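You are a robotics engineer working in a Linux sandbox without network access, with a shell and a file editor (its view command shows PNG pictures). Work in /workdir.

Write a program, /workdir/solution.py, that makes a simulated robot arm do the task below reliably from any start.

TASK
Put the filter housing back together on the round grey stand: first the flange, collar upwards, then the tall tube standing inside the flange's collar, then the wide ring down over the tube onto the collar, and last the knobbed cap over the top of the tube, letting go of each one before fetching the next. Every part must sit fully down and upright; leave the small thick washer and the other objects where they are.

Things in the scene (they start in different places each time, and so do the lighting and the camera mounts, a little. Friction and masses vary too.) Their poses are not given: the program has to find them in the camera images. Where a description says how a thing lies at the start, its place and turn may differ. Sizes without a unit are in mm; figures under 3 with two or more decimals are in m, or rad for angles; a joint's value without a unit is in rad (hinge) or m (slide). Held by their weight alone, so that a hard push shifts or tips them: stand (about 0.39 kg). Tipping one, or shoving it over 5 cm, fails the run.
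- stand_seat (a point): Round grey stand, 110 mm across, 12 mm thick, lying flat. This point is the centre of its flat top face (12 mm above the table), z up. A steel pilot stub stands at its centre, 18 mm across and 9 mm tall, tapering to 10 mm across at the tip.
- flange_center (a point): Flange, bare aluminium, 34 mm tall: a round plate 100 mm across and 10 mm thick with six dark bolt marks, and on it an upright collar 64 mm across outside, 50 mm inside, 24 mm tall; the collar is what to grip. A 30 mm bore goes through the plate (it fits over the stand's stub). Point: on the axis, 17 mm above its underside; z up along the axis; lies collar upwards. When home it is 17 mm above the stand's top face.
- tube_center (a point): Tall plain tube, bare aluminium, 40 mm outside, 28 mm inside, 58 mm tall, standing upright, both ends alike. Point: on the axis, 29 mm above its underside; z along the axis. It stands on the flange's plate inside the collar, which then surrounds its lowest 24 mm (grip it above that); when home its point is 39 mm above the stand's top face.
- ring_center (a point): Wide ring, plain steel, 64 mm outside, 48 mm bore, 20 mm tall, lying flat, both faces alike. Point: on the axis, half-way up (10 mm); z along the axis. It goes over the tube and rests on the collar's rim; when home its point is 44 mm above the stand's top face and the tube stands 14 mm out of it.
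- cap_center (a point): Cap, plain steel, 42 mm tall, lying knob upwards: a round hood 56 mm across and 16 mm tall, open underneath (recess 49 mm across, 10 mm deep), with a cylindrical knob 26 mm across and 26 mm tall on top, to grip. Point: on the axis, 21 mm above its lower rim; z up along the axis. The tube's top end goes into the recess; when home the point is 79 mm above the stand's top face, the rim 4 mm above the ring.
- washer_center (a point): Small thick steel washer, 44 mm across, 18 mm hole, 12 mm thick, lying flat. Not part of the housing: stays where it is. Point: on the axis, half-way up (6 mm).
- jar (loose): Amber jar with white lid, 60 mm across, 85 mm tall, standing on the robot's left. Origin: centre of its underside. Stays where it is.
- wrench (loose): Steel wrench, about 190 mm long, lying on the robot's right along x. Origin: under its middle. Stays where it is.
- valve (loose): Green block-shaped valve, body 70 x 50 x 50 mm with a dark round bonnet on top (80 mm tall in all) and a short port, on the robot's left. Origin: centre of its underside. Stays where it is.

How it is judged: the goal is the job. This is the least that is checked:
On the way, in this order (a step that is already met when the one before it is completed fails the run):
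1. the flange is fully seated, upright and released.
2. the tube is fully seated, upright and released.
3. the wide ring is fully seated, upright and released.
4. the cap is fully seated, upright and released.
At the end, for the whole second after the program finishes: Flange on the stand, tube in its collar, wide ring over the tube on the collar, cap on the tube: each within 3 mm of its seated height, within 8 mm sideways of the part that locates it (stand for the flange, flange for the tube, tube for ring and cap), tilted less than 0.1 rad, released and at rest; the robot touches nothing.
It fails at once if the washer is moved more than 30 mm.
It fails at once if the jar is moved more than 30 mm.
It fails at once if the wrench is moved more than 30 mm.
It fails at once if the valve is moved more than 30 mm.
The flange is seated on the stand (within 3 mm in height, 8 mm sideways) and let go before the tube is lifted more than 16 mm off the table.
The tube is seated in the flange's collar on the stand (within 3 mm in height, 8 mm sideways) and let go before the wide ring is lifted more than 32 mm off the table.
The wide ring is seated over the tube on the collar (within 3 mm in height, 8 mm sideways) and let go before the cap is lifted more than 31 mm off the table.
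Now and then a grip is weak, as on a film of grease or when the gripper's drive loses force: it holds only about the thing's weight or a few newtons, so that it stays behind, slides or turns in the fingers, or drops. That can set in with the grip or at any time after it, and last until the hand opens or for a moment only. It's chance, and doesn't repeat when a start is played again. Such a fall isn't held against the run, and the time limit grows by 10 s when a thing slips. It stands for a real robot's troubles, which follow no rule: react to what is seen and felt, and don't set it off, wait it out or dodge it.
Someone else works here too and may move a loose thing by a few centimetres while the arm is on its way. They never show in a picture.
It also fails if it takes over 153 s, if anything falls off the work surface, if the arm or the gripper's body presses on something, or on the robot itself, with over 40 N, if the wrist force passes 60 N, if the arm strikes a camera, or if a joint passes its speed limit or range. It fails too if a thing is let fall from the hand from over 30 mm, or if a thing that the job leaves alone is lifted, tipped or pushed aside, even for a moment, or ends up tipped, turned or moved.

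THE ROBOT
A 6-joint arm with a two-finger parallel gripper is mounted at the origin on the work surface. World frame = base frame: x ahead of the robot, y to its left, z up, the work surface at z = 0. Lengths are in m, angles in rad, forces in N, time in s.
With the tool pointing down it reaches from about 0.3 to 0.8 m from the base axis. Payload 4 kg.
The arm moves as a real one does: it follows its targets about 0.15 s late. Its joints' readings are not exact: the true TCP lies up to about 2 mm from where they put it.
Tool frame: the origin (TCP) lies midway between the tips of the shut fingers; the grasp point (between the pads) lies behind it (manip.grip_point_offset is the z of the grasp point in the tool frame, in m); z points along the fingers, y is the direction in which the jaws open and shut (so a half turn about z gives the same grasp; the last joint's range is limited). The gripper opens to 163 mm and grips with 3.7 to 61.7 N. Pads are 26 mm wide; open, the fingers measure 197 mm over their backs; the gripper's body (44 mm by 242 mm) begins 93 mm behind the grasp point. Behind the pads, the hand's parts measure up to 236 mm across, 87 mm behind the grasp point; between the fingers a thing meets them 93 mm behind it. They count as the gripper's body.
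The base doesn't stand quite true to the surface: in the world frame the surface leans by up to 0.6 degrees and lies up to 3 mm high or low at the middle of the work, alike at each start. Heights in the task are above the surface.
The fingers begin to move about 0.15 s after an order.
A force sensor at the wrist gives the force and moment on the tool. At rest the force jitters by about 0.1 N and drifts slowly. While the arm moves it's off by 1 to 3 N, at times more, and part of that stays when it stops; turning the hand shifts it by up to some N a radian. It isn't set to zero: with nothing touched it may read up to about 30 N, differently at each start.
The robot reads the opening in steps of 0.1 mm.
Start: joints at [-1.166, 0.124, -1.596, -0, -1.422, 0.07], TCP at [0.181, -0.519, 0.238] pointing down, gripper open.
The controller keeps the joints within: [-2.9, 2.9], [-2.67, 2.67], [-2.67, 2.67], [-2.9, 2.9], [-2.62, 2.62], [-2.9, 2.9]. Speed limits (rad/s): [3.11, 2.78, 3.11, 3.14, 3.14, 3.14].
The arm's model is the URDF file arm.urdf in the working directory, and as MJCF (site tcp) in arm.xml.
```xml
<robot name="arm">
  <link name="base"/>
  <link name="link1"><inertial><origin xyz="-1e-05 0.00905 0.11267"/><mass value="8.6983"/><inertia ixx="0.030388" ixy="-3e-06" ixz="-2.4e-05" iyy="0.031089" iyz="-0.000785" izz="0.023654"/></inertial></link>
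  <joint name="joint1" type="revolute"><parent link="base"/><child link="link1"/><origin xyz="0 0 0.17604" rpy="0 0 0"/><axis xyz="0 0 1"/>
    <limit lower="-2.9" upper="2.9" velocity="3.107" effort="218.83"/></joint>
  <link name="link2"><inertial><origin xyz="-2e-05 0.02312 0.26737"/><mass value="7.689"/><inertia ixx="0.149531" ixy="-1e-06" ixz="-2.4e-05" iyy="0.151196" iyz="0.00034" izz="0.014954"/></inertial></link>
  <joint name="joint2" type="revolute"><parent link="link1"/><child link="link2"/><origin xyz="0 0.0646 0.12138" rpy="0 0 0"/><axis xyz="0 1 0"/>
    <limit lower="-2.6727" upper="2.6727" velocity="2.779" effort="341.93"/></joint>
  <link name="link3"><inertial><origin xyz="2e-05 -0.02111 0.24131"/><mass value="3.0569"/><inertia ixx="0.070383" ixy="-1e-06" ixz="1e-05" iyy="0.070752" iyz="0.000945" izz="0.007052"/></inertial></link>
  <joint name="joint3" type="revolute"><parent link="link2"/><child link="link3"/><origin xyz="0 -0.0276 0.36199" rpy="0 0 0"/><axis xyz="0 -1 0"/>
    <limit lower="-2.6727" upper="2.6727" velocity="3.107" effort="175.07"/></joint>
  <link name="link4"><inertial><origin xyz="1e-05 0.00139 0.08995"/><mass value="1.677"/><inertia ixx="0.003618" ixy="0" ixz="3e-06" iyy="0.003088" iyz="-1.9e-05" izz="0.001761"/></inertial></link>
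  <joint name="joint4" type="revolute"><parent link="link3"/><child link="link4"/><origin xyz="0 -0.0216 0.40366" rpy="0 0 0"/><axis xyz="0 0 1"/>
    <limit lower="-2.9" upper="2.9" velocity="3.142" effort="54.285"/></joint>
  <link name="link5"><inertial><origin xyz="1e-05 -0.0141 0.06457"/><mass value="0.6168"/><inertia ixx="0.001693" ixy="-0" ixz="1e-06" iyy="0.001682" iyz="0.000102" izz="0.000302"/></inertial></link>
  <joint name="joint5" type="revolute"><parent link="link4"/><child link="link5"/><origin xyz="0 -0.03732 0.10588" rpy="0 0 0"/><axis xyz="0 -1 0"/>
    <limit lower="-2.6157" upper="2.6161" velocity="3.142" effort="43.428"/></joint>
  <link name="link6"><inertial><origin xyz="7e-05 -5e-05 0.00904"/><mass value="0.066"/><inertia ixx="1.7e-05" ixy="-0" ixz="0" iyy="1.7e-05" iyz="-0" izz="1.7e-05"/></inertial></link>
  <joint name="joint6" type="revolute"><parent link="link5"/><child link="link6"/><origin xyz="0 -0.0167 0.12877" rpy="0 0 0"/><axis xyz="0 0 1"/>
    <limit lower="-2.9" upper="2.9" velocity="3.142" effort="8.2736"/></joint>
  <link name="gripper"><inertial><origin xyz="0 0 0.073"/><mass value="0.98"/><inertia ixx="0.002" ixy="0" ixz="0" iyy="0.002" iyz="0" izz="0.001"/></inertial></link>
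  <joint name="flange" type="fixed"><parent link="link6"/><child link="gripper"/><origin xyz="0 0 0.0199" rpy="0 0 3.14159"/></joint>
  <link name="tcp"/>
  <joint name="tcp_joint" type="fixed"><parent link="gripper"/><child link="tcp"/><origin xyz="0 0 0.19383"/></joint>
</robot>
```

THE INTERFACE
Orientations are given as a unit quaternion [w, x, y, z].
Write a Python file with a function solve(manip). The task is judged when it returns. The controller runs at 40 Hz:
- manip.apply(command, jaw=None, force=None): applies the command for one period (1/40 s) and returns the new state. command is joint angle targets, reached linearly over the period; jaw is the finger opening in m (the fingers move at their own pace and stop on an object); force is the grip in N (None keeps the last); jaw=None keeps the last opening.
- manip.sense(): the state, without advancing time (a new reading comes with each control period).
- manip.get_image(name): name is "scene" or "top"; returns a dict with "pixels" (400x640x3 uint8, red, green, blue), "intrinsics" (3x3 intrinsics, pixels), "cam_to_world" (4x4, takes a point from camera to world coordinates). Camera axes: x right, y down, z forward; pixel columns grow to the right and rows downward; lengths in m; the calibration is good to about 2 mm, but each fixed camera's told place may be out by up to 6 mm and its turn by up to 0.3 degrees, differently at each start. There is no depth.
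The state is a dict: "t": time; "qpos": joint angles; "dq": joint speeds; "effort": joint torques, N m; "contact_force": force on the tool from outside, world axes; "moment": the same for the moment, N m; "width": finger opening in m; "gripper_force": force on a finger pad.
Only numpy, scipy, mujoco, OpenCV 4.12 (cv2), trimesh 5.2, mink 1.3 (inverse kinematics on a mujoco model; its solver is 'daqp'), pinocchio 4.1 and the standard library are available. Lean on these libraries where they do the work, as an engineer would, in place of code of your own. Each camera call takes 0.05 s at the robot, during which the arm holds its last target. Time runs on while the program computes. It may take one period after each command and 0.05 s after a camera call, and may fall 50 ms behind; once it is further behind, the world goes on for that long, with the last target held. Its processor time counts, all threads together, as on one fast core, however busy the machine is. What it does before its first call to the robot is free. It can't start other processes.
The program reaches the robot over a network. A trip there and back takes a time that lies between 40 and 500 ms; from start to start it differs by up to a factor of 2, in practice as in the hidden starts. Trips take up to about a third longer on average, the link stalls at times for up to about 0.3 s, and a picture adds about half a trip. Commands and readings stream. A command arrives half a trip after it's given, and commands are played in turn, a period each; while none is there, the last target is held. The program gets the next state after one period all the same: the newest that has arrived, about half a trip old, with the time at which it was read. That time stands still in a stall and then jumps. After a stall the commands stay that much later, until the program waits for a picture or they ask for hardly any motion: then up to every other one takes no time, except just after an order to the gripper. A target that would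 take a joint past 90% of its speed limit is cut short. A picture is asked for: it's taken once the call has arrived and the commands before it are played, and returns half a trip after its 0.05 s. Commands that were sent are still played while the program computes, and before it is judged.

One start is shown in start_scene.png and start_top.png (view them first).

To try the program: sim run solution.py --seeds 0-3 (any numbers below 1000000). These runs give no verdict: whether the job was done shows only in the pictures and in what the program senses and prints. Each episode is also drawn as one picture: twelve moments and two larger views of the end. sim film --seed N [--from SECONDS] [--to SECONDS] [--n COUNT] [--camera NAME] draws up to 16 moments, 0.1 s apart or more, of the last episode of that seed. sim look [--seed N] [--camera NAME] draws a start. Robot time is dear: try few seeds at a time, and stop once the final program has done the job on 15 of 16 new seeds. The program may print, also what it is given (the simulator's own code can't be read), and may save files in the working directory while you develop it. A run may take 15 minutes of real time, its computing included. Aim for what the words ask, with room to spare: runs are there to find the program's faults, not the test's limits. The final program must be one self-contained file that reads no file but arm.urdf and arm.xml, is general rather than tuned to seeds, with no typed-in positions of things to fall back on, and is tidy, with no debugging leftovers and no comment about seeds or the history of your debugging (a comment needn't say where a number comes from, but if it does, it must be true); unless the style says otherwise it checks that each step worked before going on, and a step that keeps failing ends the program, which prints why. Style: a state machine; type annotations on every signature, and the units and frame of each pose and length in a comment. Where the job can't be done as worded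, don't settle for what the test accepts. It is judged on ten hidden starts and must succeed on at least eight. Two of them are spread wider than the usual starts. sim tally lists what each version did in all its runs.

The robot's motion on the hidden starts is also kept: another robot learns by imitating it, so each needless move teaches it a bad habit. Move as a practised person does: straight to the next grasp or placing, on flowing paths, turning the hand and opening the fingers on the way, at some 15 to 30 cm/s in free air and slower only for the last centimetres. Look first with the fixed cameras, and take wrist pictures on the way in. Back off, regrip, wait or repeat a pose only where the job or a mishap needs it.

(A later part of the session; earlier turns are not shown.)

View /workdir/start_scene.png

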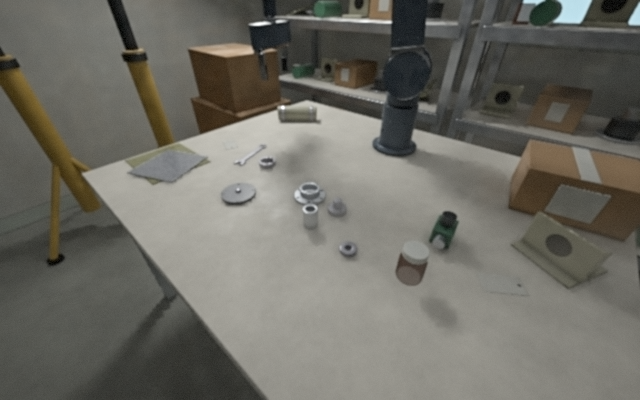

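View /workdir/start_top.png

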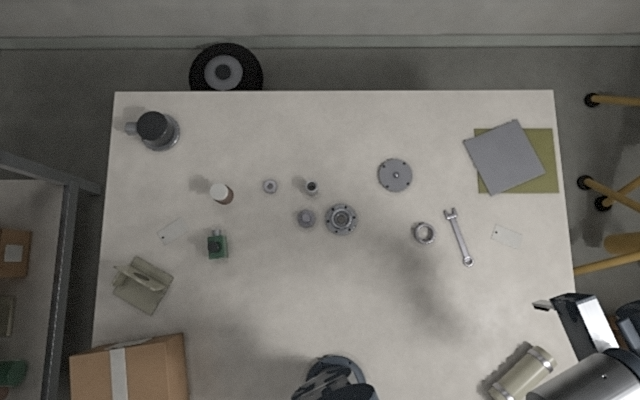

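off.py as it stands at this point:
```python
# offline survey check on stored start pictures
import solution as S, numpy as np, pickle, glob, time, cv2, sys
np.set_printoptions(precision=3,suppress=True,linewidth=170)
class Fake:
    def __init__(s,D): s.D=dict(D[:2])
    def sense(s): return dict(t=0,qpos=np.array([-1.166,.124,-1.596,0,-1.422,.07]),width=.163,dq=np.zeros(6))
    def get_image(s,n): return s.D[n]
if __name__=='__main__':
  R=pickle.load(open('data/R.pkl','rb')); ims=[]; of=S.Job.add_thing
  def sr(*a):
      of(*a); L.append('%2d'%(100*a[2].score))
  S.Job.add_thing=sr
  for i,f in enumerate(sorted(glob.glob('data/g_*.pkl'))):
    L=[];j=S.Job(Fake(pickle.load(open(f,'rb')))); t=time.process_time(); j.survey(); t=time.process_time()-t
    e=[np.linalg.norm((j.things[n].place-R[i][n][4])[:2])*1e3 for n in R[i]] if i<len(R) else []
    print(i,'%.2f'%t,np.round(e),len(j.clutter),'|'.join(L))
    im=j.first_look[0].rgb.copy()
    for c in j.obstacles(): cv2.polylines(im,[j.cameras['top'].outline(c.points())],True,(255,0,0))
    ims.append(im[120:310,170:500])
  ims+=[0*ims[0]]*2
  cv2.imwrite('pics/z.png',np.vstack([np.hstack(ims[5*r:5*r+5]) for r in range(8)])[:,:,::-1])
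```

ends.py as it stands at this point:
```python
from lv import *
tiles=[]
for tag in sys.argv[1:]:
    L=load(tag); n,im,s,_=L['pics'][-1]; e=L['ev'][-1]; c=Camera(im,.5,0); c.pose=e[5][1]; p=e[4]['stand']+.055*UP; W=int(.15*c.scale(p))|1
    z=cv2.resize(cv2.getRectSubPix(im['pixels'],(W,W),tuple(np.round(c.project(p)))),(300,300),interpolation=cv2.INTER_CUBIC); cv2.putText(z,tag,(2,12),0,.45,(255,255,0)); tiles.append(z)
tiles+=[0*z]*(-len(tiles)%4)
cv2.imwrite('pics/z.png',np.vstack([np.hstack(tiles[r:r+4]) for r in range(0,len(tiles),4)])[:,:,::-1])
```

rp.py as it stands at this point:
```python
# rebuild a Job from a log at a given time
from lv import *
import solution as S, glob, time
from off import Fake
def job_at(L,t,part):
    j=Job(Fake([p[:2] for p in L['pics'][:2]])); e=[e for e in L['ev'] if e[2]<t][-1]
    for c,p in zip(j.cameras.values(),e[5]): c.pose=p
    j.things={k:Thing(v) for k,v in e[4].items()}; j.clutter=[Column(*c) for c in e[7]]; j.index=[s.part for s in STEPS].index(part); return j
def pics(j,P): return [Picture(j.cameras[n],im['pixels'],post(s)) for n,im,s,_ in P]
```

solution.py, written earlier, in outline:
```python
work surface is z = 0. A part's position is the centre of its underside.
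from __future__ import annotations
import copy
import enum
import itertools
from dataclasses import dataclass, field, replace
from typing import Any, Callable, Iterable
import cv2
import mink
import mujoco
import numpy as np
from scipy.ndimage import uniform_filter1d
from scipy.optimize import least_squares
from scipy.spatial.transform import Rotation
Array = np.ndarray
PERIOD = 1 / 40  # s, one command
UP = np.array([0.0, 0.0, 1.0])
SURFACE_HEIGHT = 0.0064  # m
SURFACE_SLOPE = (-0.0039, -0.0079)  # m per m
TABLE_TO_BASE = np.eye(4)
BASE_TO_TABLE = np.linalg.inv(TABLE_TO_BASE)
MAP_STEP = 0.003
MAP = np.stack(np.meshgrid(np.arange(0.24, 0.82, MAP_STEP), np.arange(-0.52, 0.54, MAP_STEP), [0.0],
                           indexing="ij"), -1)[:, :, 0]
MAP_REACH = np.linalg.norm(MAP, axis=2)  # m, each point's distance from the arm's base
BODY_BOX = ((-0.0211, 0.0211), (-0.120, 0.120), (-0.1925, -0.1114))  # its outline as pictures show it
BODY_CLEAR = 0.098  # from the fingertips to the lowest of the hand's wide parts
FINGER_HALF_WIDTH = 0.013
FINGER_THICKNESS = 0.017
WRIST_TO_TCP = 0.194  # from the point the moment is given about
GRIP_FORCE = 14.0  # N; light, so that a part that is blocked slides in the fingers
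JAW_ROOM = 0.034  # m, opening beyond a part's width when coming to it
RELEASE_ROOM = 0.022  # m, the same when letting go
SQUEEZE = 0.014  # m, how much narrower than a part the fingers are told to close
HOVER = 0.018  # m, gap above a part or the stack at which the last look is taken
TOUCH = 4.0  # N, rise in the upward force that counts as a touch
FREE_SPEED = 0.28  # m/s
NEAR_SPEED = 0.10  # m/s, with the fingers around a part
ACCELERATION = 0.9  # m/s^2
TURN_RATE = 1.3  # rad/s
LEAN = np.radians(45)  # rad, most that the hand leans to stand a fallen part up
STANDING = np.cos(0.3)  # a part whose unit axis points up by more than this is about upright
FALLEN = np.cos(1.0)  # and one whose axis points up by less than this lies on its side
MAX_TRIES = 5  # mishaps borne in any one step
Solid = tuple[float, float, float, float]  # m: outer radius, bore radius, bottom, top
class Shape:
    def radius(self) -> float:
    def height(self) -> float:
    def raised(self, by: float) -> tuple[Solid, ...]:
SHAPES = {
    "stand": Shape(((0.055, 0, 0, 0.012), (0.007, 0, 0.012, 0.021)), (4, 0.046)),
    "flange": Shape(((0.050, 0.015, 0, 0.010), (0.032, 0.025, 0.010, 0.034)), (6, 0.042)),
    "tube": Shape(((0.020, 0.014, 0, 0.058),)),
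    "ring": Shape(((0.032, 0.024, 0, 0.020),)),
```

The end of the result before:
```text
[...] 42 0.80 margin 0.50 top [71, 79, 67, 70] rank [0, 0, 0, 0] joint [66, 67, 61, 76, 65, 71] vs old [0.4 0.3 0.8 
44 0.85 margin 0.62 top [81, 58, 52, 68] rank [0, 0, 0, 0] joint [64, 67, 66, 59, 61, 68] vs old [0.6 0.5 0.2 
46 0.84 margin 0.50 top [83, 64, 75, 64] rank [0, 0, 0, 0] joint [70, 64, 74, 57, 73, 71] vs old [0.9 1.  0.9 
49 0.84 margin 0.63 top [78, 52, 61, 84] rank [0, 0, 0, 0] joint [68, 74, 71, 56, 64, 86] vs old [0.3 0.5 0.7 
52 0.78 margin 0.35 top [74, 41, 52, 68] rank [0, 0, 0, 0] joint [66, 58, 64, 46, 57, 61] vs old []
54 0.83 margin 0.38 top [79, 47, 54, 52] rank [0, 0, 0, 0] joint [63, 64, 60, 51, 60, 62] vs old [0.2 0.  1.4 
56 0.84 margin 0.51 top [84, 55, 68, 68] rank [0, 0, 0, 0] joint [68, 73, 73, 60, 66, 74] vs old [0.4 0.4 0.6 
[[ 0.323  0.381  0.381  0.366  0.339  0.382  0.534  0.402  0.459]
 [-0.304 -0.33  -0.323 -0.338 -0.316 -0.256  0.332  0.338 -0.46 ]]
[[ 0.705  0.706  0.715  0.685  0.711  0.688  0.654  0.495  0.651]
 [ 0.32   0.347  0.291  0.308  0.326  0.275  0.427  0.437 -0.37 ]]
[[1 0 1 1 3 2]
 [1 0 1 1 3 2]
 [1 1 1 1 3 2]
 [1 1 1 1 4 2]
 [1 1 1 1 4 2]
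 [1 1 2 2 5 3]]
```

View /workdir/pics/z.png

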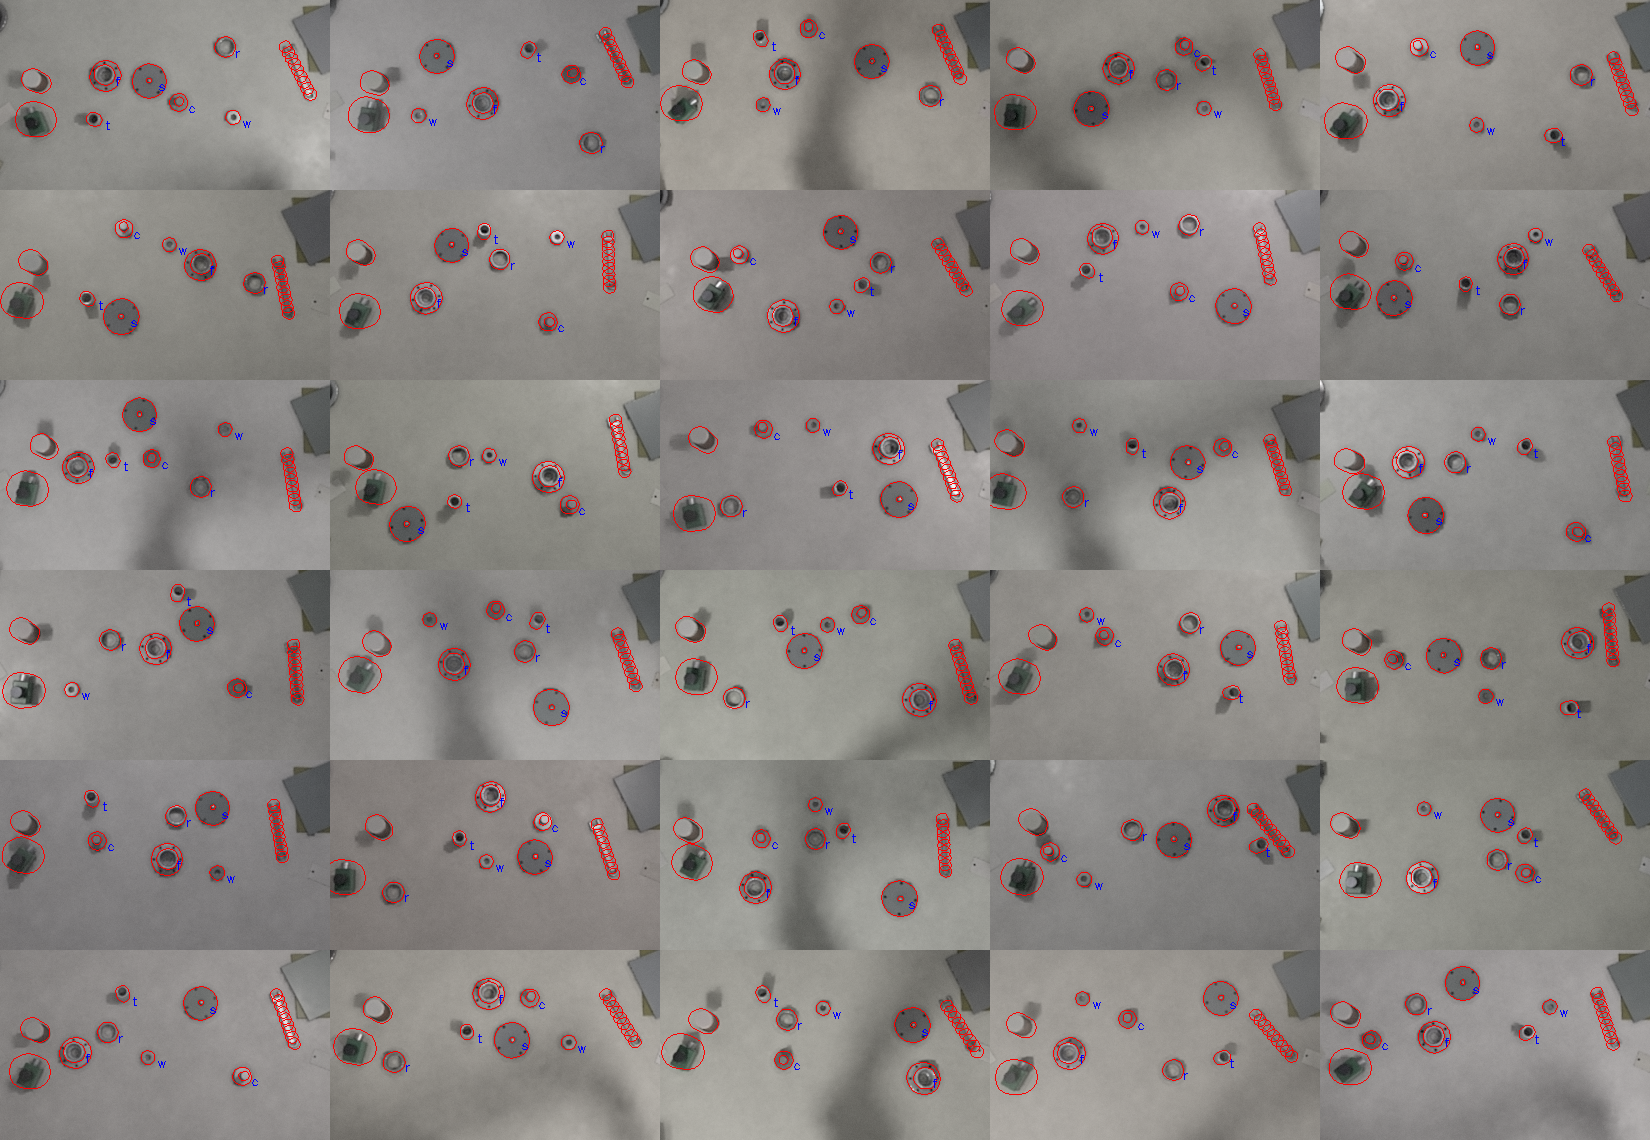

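```bash
cd /workdir && export OPENBLAS_NUM_THREADS=1; cat > clr.py <<'E'
import solution as S, numpy as np, pickle, glob
from off import Fake
starts=[pickle.load(open(f,'rb')) for f in sorted(glob.glob('data/g_*.pkl'))]+[[p[:2] for p in pickle.load(open(f,'rb'))['pics'][:2]] for f in sorted(glob.glob('data/r_*.pkl'))]
seen=set(); out=[]
for i,D in enumerate(starts):
    k=D[0][1]['cam_to_world'][0,3]
    if k in seen: continue
    seen.add(k); j=S.Job(Fake(D)); j.survey(); now=j.arm.target; eye=j.cameras['scene'].eye
    for st in S.STEPS:
        p=j.things[st.part].place+st.grip*S.UP; o=j.obstacles(st.part); w=st.width+S.JAW_ROOM
        now=S.Pose(p,S.choose_yaw(p,w,o,eye,now)); c=S.clearance(now.row()[None],S.hand_hull(w),o,0)[0]
        v=S.fit([j.first_look[1]],S.SHAPES[st.part],j.things[st.part].place,np.zeros((1,3)),o)
        out.append((round(c*1e3),i,st.part,'pick',round(v.score,2),v.views))
        j.things[st.part]=S.Thing(j.things['stand'].place+st.seat*S.UP)
        p=j.things[st.part].place+st.grip*S.UP; o=j.obstacles(st.part,*j.below(st)); w=st.width+S.RELEASE_ROOM
        now=S.Pose(p,S.choose_yaw(p,w,o,eye,now)); out.append((round(1e3*S.clearance(now.row()[None],S.hand_hull(w),o,0)[0]),i,st.part,'place'))
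print(sorted(out)[:8]); print(sorted([o for o in out if len(o)>4],key=lambda o:o[4])[:8])
E
python clr.py; python ends.py 38762413 37537739 37044356 39401337 36636118 36793519 36399240
```

View /workdir/pics/z.png

```text
[(21, 15, 'flange', 'pick', 0.62, 1), (21, 21, 'ring', 'pick', 0.77, 1), (22, 5, 'cap', 'pick', 0.76, 1), (22, 10, 'ring', 'pick', 0.6, 1), (22, 23, 'cap', 'pick', 0.48, 1), (22, 27, 'ring', 'pick', 0.51, 1), (22, 28, 'ring', 'pick', 0.53, 1), (23, 9, 'ring', 'pick', 0.37, 1)]
[(23, 9, 'ring', 'pick', 0.37, 1), (177, 10, 'tube', 'pick', 0.38, 1), (69, 31, 'tube', 'pick', 0.39, 1), (124, 54, 'tube', 'pick', 0.43, 1), (32, 52, 'ring', 'pick', 0.45, 1), (55, 22, 'ring', 'pick', 0.46, 1), (226, 0, 'tube', 'pick', 0.47, 1), (33, 9, 'tube', 'pick', 0.47, 1)]
```

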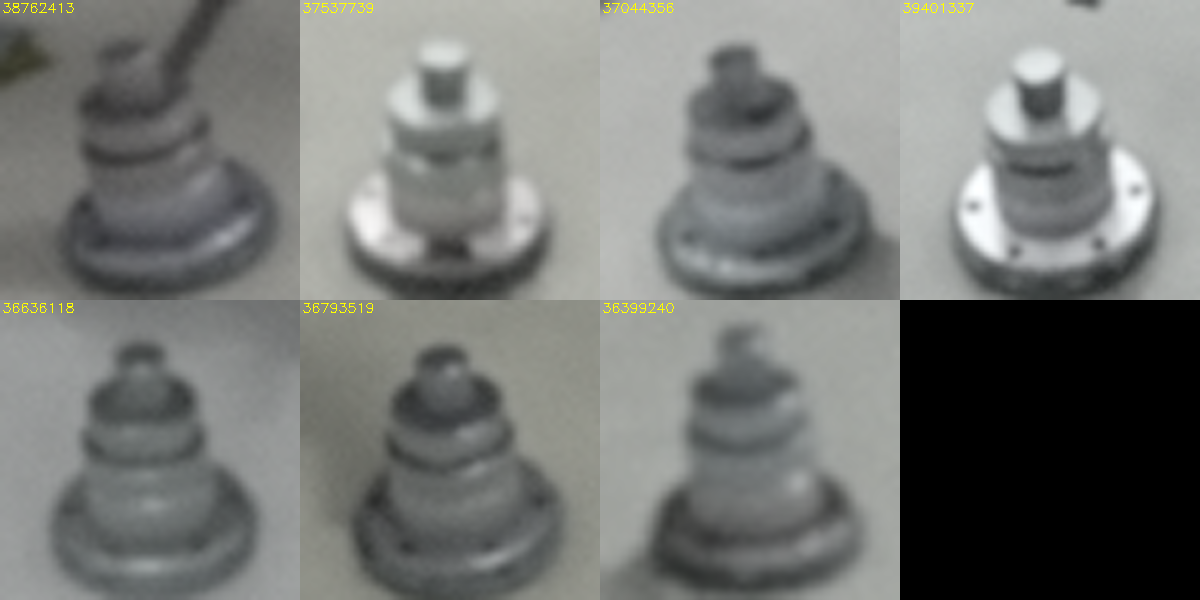

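```bash
cd /workdir && export OPENBLAS_NUM_THREADS=1; cat > gl.py <<'E'
from rp import *
import glob
tiles=[]
for f in sorted(glob.glob('data/r_*.pkl')):
    L=pickle.load(open(f,'rb'))
    P=L['pics']
    for k,p in enumerate(P):
        if p[3].startswith('glance') and p[0]=='top':
            part=p[3].split()[1]; t=p[2]['t']; j=job_at(L,t,part); pp=pics(j,P[k:k+2]); last=j.things[part].place
            m=fit(pp,SHAPES[part],last,square_grid(.014,.002),j.obstacles(part)); one=[fit([q],SHAPES[part],last,square_grid(.014,.002),j.obstacles(part)) for q in pp]
            nxt=[e[0] for e in L['ev'] if e[2]>=t][:1]
            print(f,part,'%.2f/%d'%(m.score,m.views),np.round(1e3*(m.place-last)),['%.2f/%d'%(o.score,o.views) for o in one],nxt,pp[0].posture.tcp-last)
            r=[]
            for q in pp:
                z=cv2.resize(cv2.getRectSubPix(q.rgb,(81,81),tuple(np.round(q.camera.project(last+.03*UP)))),None,fx=3,fy=3,interpolation=cv2.INTER_CUBIC); r.append(z)
            tiles.append(np.vstack(r))
tiles=tiles[:7]
cv2.imwrite('pics/z.png',np.hstack(tiles)[:,:,::-1])
E
python gl.py; awk 'length>116{print FILENAME":"FNR": "length}' solution.py; python -m pyflakes solution.py
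```

```text
data/r_35723600.pkl tube 0.04/2 [-14.   1.   0.] ['0.07/1', '0.02/1'] ['search'] [ 0.13  -0.406  0.117]
data/r_36399240.pkl ring 0.65/1 [0. 0. 0.] ['0.00/0', '0.65/1'] ['approach'] [-0.034 -0.046  0.079]
data/r_36636118.pkl tube 0.28/1 [-3.  7.  0.] ['0.00/0', '0.28/1'] ['search'] [0.006 0.082 0.108]
data/r_37092049.pkl flange 0.12/2 [  4. -12.   0.] ['0.15/1', '0.16/1'] ['search'] [ 0.048 -0.146  0.055]
data/r_37092049.pkl tube 0.20/2 [21. 18.  0.] ['0.17/1', '0.31/1'] ['search'] [-0.038 -0.519  0.103]
data/r_37092049.pkl ring 0.03/2 [ 8. 16.  0.] ['0.04/1', '0.03/1'] ['search'] [ 0.042 -0.499  0.104]
data/r_37092049.pkl cap 0.09/2 [  1. -14.   0.] ['0.05/1', '0.15/1'] ['search'] [-0.139 -0.188  0.14 ]
data/r_39245775.pkl flange 0.05/2 [19. -9.  0.] ['0.08/1', '0.03/1'] ['search'] [ 0.021 -0.28   0.061]
data/r_39245775.pkl tube 0.06/2 [ 2. -5.  0.] ['0.06/1', '0.05/1'] ['search'] [-0.203 -0.134  0.097]
data/r_39739225.pkl ring 0.21/2 [11. -2.  0.] ['0.13/1', '0.36/1'] ['search'] [-0.019  0.149  0.102]
solution.py:737: 117
solution.py:750: 123
solution.py:1067: 117
solution.py:1082: 123
```

```bash
cd /workdir && export OPENBLAS_NUM_THREADS=1; python - <<'E'
from rp import *
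L=pickle.load(open('data/r_36636118.pkl','rb'))
for e in L['ev']: print(e[0],e[1],round(e[2],1),np.round(e[4].get(e[1],0),3) if e[4] else '')
E
python lv.py 36636118
```

View /workdir/pics/z.png

```text
survey flange 0.0 
approach flange 0.0 [ 0.656 -0.222  0.   ]
reach flange 3.9 [ 0.677 -0.206  0.   ]
grip flange 4.8 [ 0.677 -0.206  0.   ]
carry flange 5.3 [ 0.675 -0.208  0.   ]
insert flange 6.8 [ 0.675 -0.208  0.   ]
release flange 8.3 [ 0.675 -0.208  0.   ]
approach tube 8.6 [ 0.539 -0.325  0.   ]
reach tube 10.4 [ 0.538 -0.325  0.   ]
grip tube 11.0 [ 0.538 -0.325  0.   ]
carry tube 12.0 [ 0.539 -0.325  0.   ]
glance tube 12.8 [ 0.539 -0.325  0.   ]
search tube 13.5 [ 0.539 -0.325  0.   ]
approach tube 15.7 [ 0.534 -0.323  0.   ]
reach tube 18.9 [ 0.535 -0.322  0.   ]
grip tube 19.5 [ 0.535 -0.322  0.   ]
carry tube 20.0 [ 0.533 -0.324  0.   ]
insert tube 21.8 [ 0.533 -0.324  0.   ]
release tube 23.6 [ 0.533 -0.324  0.   ]
approach ring 24.1 [0.585 0.064 0.   ]
reach ring 25.6 [0.586 0.064 0.   ]
grip ring 26.1 [0.586 0.064 0.   ]
carry ring 26.6 [0.586 0.064 0.   ]
insert ring 28.0 [0.586 0.064 0.   ]
release ring 30.1 [0.586 0.064 0.   ]
approach cap 30.4 [0.514 0.318 0.   ]
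reach cap 32.8 [0.513 0.318 0.   ]
grip cap 33.4 [0.513 0.318 0.   ]
carry cap 33.9 [0.514 0.319 0.   ]
insert cap 36.2 [0.514 0.319 0.   ]
release cap 37.8 [0.514 0.319 0.   ]
finish cap 38.1 [ 0.56  -0.067  0.07 ]
survey flange 0.00 {}
approach flange 0.00 {'st': array([559.2, -64.7]), 'fl': array([ 655.6, -222.3]), 'tu': array([ 540.9, -322.3])}
reach flange 3.91 {'st': array([558.5, -65.7]), 'fl': array([ 676.9, -205.8]), 'tu': array([ 540.2, -323.4])}
grip flange 4.81 {'st': array([558.5, -65.7]), 'fl': array([ 676.9, -205.8]), 'tu': array([ 540.2, -323.4])}
carry flange 5.32 {'st': array([558.1, -67.4]), 'fl': array([ 675.5, -207.8]), 'tu': array([ 538.9, -325.3])}
insert flange 6.80 {'st': array([558.1, -67.4]), 'fl': array([ 675.5, -207.8]), 'tu': array([ 538.9, -325.3])}
release flange 8.30 {'st': array([558.1, -67.4]), 'fl': array([ 675.5, -207.8]), 'tu': array([ 538.9, -325.3])}
approach tube 8.61 {'st': array([558.1, -67.4]), 'fl': array([558. , -67.4]), 'tu': array([ 538.9, -325.3])}
reach tube 10.38 {'st': array([558.1, -67.4]), 'fl': array([558. , -67.4]), 'tu': array([ 537.7, -325.1])}
grip tube 11.03 {'st': array([558.1, -67.4]), 'fl': array([558. , -67.4]), 'tu': array([ 537.7, -325.1])}
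carry tube 11.97 {'st': array([557.7, -67.8]), 'fl': array([558.7, -66.9]), 'tu': array([ 538.5, -325.3])}
glance tube 12.77 {'st': array([557.7, -67.8]), 'fl': array([558.7, -66.9]), 'tu': array([ 538.5, -325.3])}
search tube 13.49 {'st': array([557.7, -67.8]), 'fl': array([558.7, -66.9]), 'tu': array([ 538.5, -325.3])}
approach tube 15.72 {'st': array([557.7, -67.8]), 'fl': array([558.7, -66.9]), 'tu': array([ 533.9, -323.1])}
reach tube 18.86 {'st': array([557.7, -67.8]), 'fl': array([558.7, -66.9]), 'tu': array([ 534.5, -322.3])}
grip tube 19.51 {'st': array([557.7, -67.8]), 'fl': array([558.7, -66.9]), 'tu': array([ 534.5, -322.3])}
carry tube 19.98 {'st': array([557.2, -68. ]), 'fl': array([558.7, -66.9]), 'tu': array([ 533. , -323.9])}
insert tube 21.76 {'st': array([557.2, -68. ]), 'fl': array([558.7, -66.9]), 'tu': array([ 533. , -323.9])}
release tube 23.63 {'st': array([557.2, -68. ]), 'fl': array([558.7, -66.9]), 'tu': array([ 533. , -323.9])}
approach ring 24.06 {'st': array([557.2, -68. ]), 'fl': array([558.7, -66.9]), 'tu': array([559.3, -66.7]), 'ri': array([584.8,  64.1])}
reach ring 25.56 {'st': array([557.2, -68. ]), 'fl': array([558.7, -66.9]), 'tu': array([559.3, -66.7]), 'ri': array([585.6,  64.3])}
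grip ring 26.11 {'st': array([557.2, -68. ]), 'fl': array([558.7, -66.9]), 'tu': array([559.3, -66.7]), 'ri': array([585.6,  64.3])}
carry ring 26.59 {'st': array([557.4, -68.1]), 'fl': array([558.7, -66.9]), 'tu': array([560.2, -67.3]), 'ri': array([585.6,  64. ])}
insert ring 28.01 {'st': array([557.4, -68.1]), 'fl': array([558.7, -66.9]), 'tu': array([560.2, -67.3]), 'ri': array([585.6,  64. ])}
release ring 30.14 {'st': array([557.4, -68.1]), 'fl': array([558.7, -66.9]), 'tu': array([560.2, -67.3]), 'ri': array([585.6,  64. ])}
approach cap 30.44 {'st': array([557.4, -68.1]), 'fl': array([558.7, -66.9]), 'tu': array([560.2, -67.3]), 'ca': array([514. , 318.3])}
reach cap 32.77 {'st': array([557.4, -68.1]), 'fl': array([558.7, -66.9]), 'tu': array([560.2, -67.3]), 'ca': array([513.4, 317.7])}
grip cap 33.37 {'st': array([557.4, -68.1]), 'fl': array([558.7, -66.9]), 'tu': array([560.2, -67.3]), 'ca': array([513.4, 317.7])}
carry cap 33.89 {'st': array([557.4, -67.8]), 'fl': array([558.7, -66.9]), 'tu': array([560.2, -67.3]), 'ca': array([514.4, 318.9])}
insert cap 36.18 {'st': array([557.4, -67.8]), 'fl': array([558.7, -66.9]), 'tu': array([560.2, -67.3]), 'ca': array([514.4, 318.9])}
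release cap 37.82 {'st': array([557.4, -67.8]), 'fl': array([558.7, -66.9]), 'tu': array([560.2, -67.3]), 'ca': array([514.4, 318.9])}
finish cap 38.12 {'st': array([557.4, -67.8]), 'fl': array([558.7, -66.9]), 'tu': array([560.2, -67.3]), 'ca': array([560.5, -67.4])}
```

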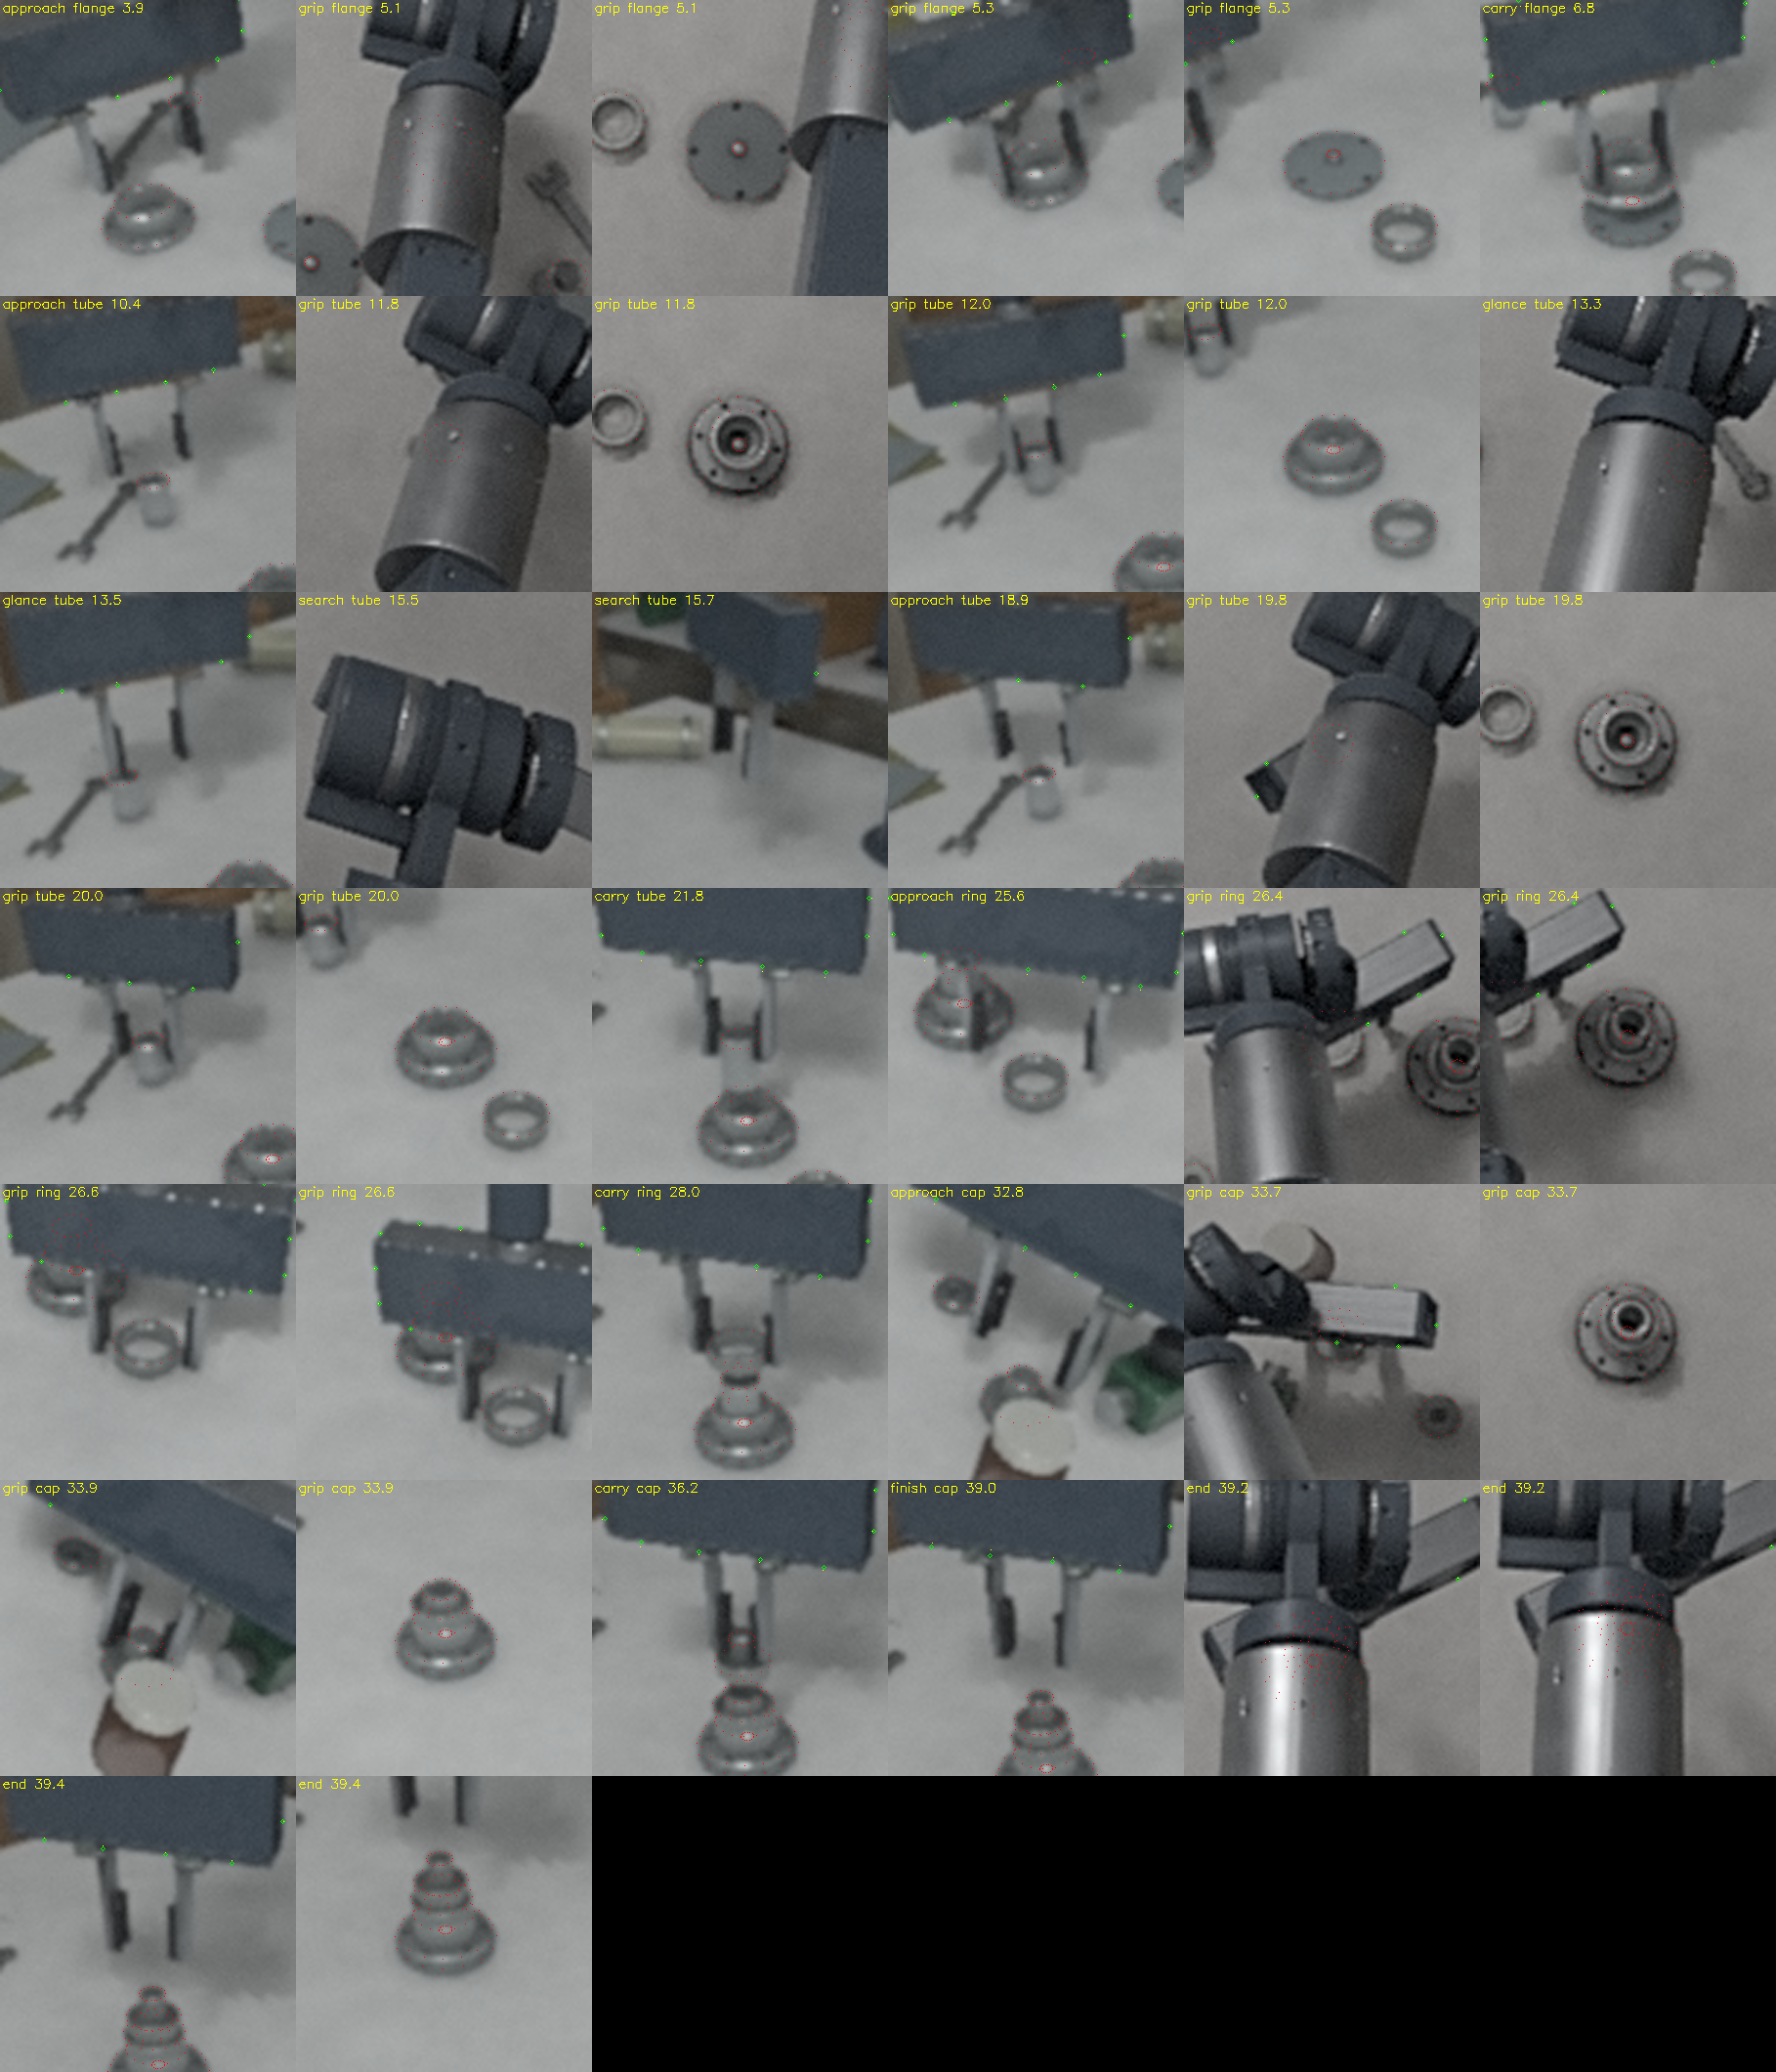

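```bash
cd /workdir && export OPENBLAS_NUM_THREADS=1; cat f_jam.py; ls -lt --time-style=full-iso data/r_* | awk '{print $7,$9}'; python - <<'E'
from rp import *
import glob,os
for f in sorted(glob.glob('data/r_*.pkl'),key=os.path.getmtime):
    L=pickle.load(open(f,'rb'))
    ev=[e[0][:3]+':'+e[1][:1]+'@%.1f'%e[2] for e in L['ev']]
    if sum(e.startswith('ins') for e in ev)>4 : print(f,' '.join(ev))
E
grep -l "43 mm" /tmp/bash_jobs.*/*/stdout | head
```

```text
# fault: every part is first aimed 6.5 mm (flange 12 mm) off
_c=Job.carry; _done=set(); _rng=np.random.default_rng()
def _carry(self):
    if self.index not in _done:
        _done.add(self.index); a=_rng.uniform(0,6.28); off=(.012 if self.index==0 else .0068)*heading(a); _S.append('OFF %d'%np.degrees(a))
        r=_c(self)
        if r is State.INSERT:
            self.things[self.step.onto].place=self.things[self.step.onto].place+off
            self.arm.move(self.over_stack(self.arm.target.yaw,self.step.entry+HOVER),.1)
        return r
    return _c(self)
Job.carry=_carry
_lw=Arm.lower
def _l(self,*a):
    r=_lw(self,*a)
    if r is not None:
        m=r[3:]+WRIST_TO_TCP*np.cross(UP,r[:3]); c=np.cross(UP,m)/r[2]; _S.append('\n cop %d r%.0f F%.1f'%(np.degrees(bearing(c))%360,1e3*np.linalg.norm(c),r[2]))
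    return r
Arm.lower=_l
08:33:54.835120086 data/r_36636118.pkl
08:33:52.451119985 data/r_36399240.pkl
08:33:25.639118854 data/r_36793519.pkl
08:32:57.983117688 data/r_39401337.pkl
08:32:50.447117370 data/r_38762413.pkl
08:32:43.671117084 data/r_37044356.pkl
08:32:40.855116965 data/r_37537739.pkl
08:32:01.568016714 data/r_38107076.pkl
08:29:32.419109018 data/r_36754907.pkl
08:28:47.223107111 data/r_39485242.pkl
08:28:36.011106638 data/r_38007804.pkl
08:23:56.199094836 data/r_39739225.pkl
08:23:45.003094364 data/r_37092049.pkl
08:23:24.483093499 data/r_39245775.pkl
08:23:07.691092790 data/r_35723600.pkl
08:18:05.183080031 data/r_39761180.pkl
08:15:27.459073379 data/r_37043160.pkl
08:15:10.839072678 data/r_36160379.pkl
08:12:59.867067153 data/r_38502195.pkl
08:12:49.707066725 data/r_36052855.pkl
08:12:48.931066692 data/r_37198699.pkl
08:12:43.051066444 data/r_37791715.pkl
data/r_36160379.pkl sur:f@0.0 app:f@0.0 rea:f@4.8 gri:f@5.4 car:f@5.9 ins:f@9.1 ins:f@11.2 rel:f@12.3 app:t@12.6 rea:t@14.0 gri:t@14.7 car:t@15.1 ins:t@16.7 ins:t@18.3 ins:t@19.9 put:t@20.7 app:t@23.2 rea:t@23.9 gri:t@24.6 car:t@25.0 ins:t@26.2 rel:t@28.0 app:r@28.3 rea:r@30.1 gri:r@30.6 car:r@31.1 ins:r@33.1 ins:r@35.3 rel:r@37.0 app:c@37.2 rea:c@40.1 gri:c@40.7 car:c@41.3 ins:c@44.1 rel:c@45.7 fin:c@46.0
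data/r_37043160.pkl sur:f@0.0 app:f@0.0 rea:f@5.1 gri:f@5.8 car:f@6.3 rec:f@7.3 app:f@8.0 rea:f@9.1 gri:f@9.8 car:f@10.3 ins:f@12.3 rel:f@13.8 app:t@14.1 rea:t@17.0 gri:t@17.7 car:t@18.1 ins:t@21.2 ins:t@23.5 rel:t@25.0 app:r@25.3 rea:r@27.7 gri:r@28.3 car:r@28.7 ins:r@31.4 ins:r@33.4 rel:r@35.3 app:c@35.6 rea:c@37.9 gri:c@38.5 car:c@39.0 ins:c@41.3 ins:c@43.1 rel:c@44.3 fin:c@44.6
data/r_39761180.pkl sur:f@0.0 app:f@0.0 rea:f@4.6 gri:f@5.3 car:f@5.8 rec:f@6.5 app:f@6.9 rea:f@7.9 gri:f@8.6 car:f@9.0 rec:f@9.8 app:f@10.5 rea:f@11.5 gri:f@12.1 car:f@12.8 ins:f@14.5 rel:f@16.0 app:t@16.3 rea:t@18.7 gri:t@19.3 car:t@19.9 rec:t@21.6 app:t@24.1 rea:t@27.1 gri:t@27.8 car:t@28.2 ins:t@29.9 rel:t@31.8 app:r@32.0 rea:r@34.1 gri:r@34.6 car:r@35.1 rec:r@36.4 app:r@38.5 rea:r@41.2 gri:r@41.8 car:r@42.2 ins:r@44.0 rel:r@46.0 app:c@46.3 rea:c@47.9 gri:c@48.5 car:c@48.9 ins:c@50.4 rec:c@50.4 sta:c@56.0 rec:c@61.0 sta:c@67.0 put:c@75.8 app:c@78.2 rea:c@80.0 gri:c@80.6 car:c@81.1 ins:c@82.5 rel:c@83.5 fin:c@83.8
data/r_39245775.pkl sur:f@0.0 app:f@0.0 rea:f@4.6 gri:f@5.4 car:f@5.8 gla:f@7.4 sea:f@8.0 app:f@9.8 rea:f@12.1 gri:f@12.7 car:f@13.1 ins:f@14.3 rel:f@15.8 app:t@16.1 rea:t@17.8 gri:t@18.4 car:t@18.9 gla:t@20.4 sea:t@21.0 sta:t@22.6 put:t@30.9 app:t@32.7 rea:t@34.5 gri:t@35.2 car:t@35.6 ins:t@36.8 rel:t@38.1 app:r@38.4 rea:r@40.3 gri:r@40.8 car:r@41.3 ins:r@43.0 sea:r@43.1 app:c@45.0 rea:c@48.5 gri:c@49.1 car:c@49.5 ins:c@51.1 sea:c@51.1 sta:c@53.1 put:c@62.1 app:c@64.2 rea:c@66.0 gri:c@66.6 car:c@67.0 ins:c@68.6 ins:c@70.2 rel:c@71.2 fin:c@71.5
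data/r_39739225.pkl sur:f@0.0 app:f@0.0 rea:f@3.4 gri:f@4.0 car:f@4.5 ins:f@7.1 sea:f@7.1 sta:f@9.8 put:f@15.8 app:f@18.7 rea:f@19.5 gri:f@20.1 car:f@20.6 ins:f@22.1 rel:f@23.7 app:t@24.0 rea:t@26.3 gri:t@26.9 car:t@27.5 ins:t@29.9 sea:t@29.9 sta:t@32.7 put:t@41.0 app:t@43.1 rea:t@45.0 gri:t@45.6 car:t@46.1 ins:t@47.3 rel:t@49.2 app:r@49.5 sea:r@50.9 app:r@53.5 rea:r@56.5 gri:r@57.0 car:r@57.5 gla:r@58.8 sea:r@59.6 app:r@61.8 rea:r@65.1 gri:r@65.6 car:r@66.1 ins:r@67.4 rel:r@69.7 app:c@70.0 rea:c@71.8 gri:c@72.4 car:c@72.9 ins:c@74.7 sea:c@74.7 sta:c@77.3 put:c@86.9 app:c@88.7 rea:c@91.1 gri:c@91.7 car:c@92.2 ins:c@93.7 rel:c@95.2 fin:c@95.5
```

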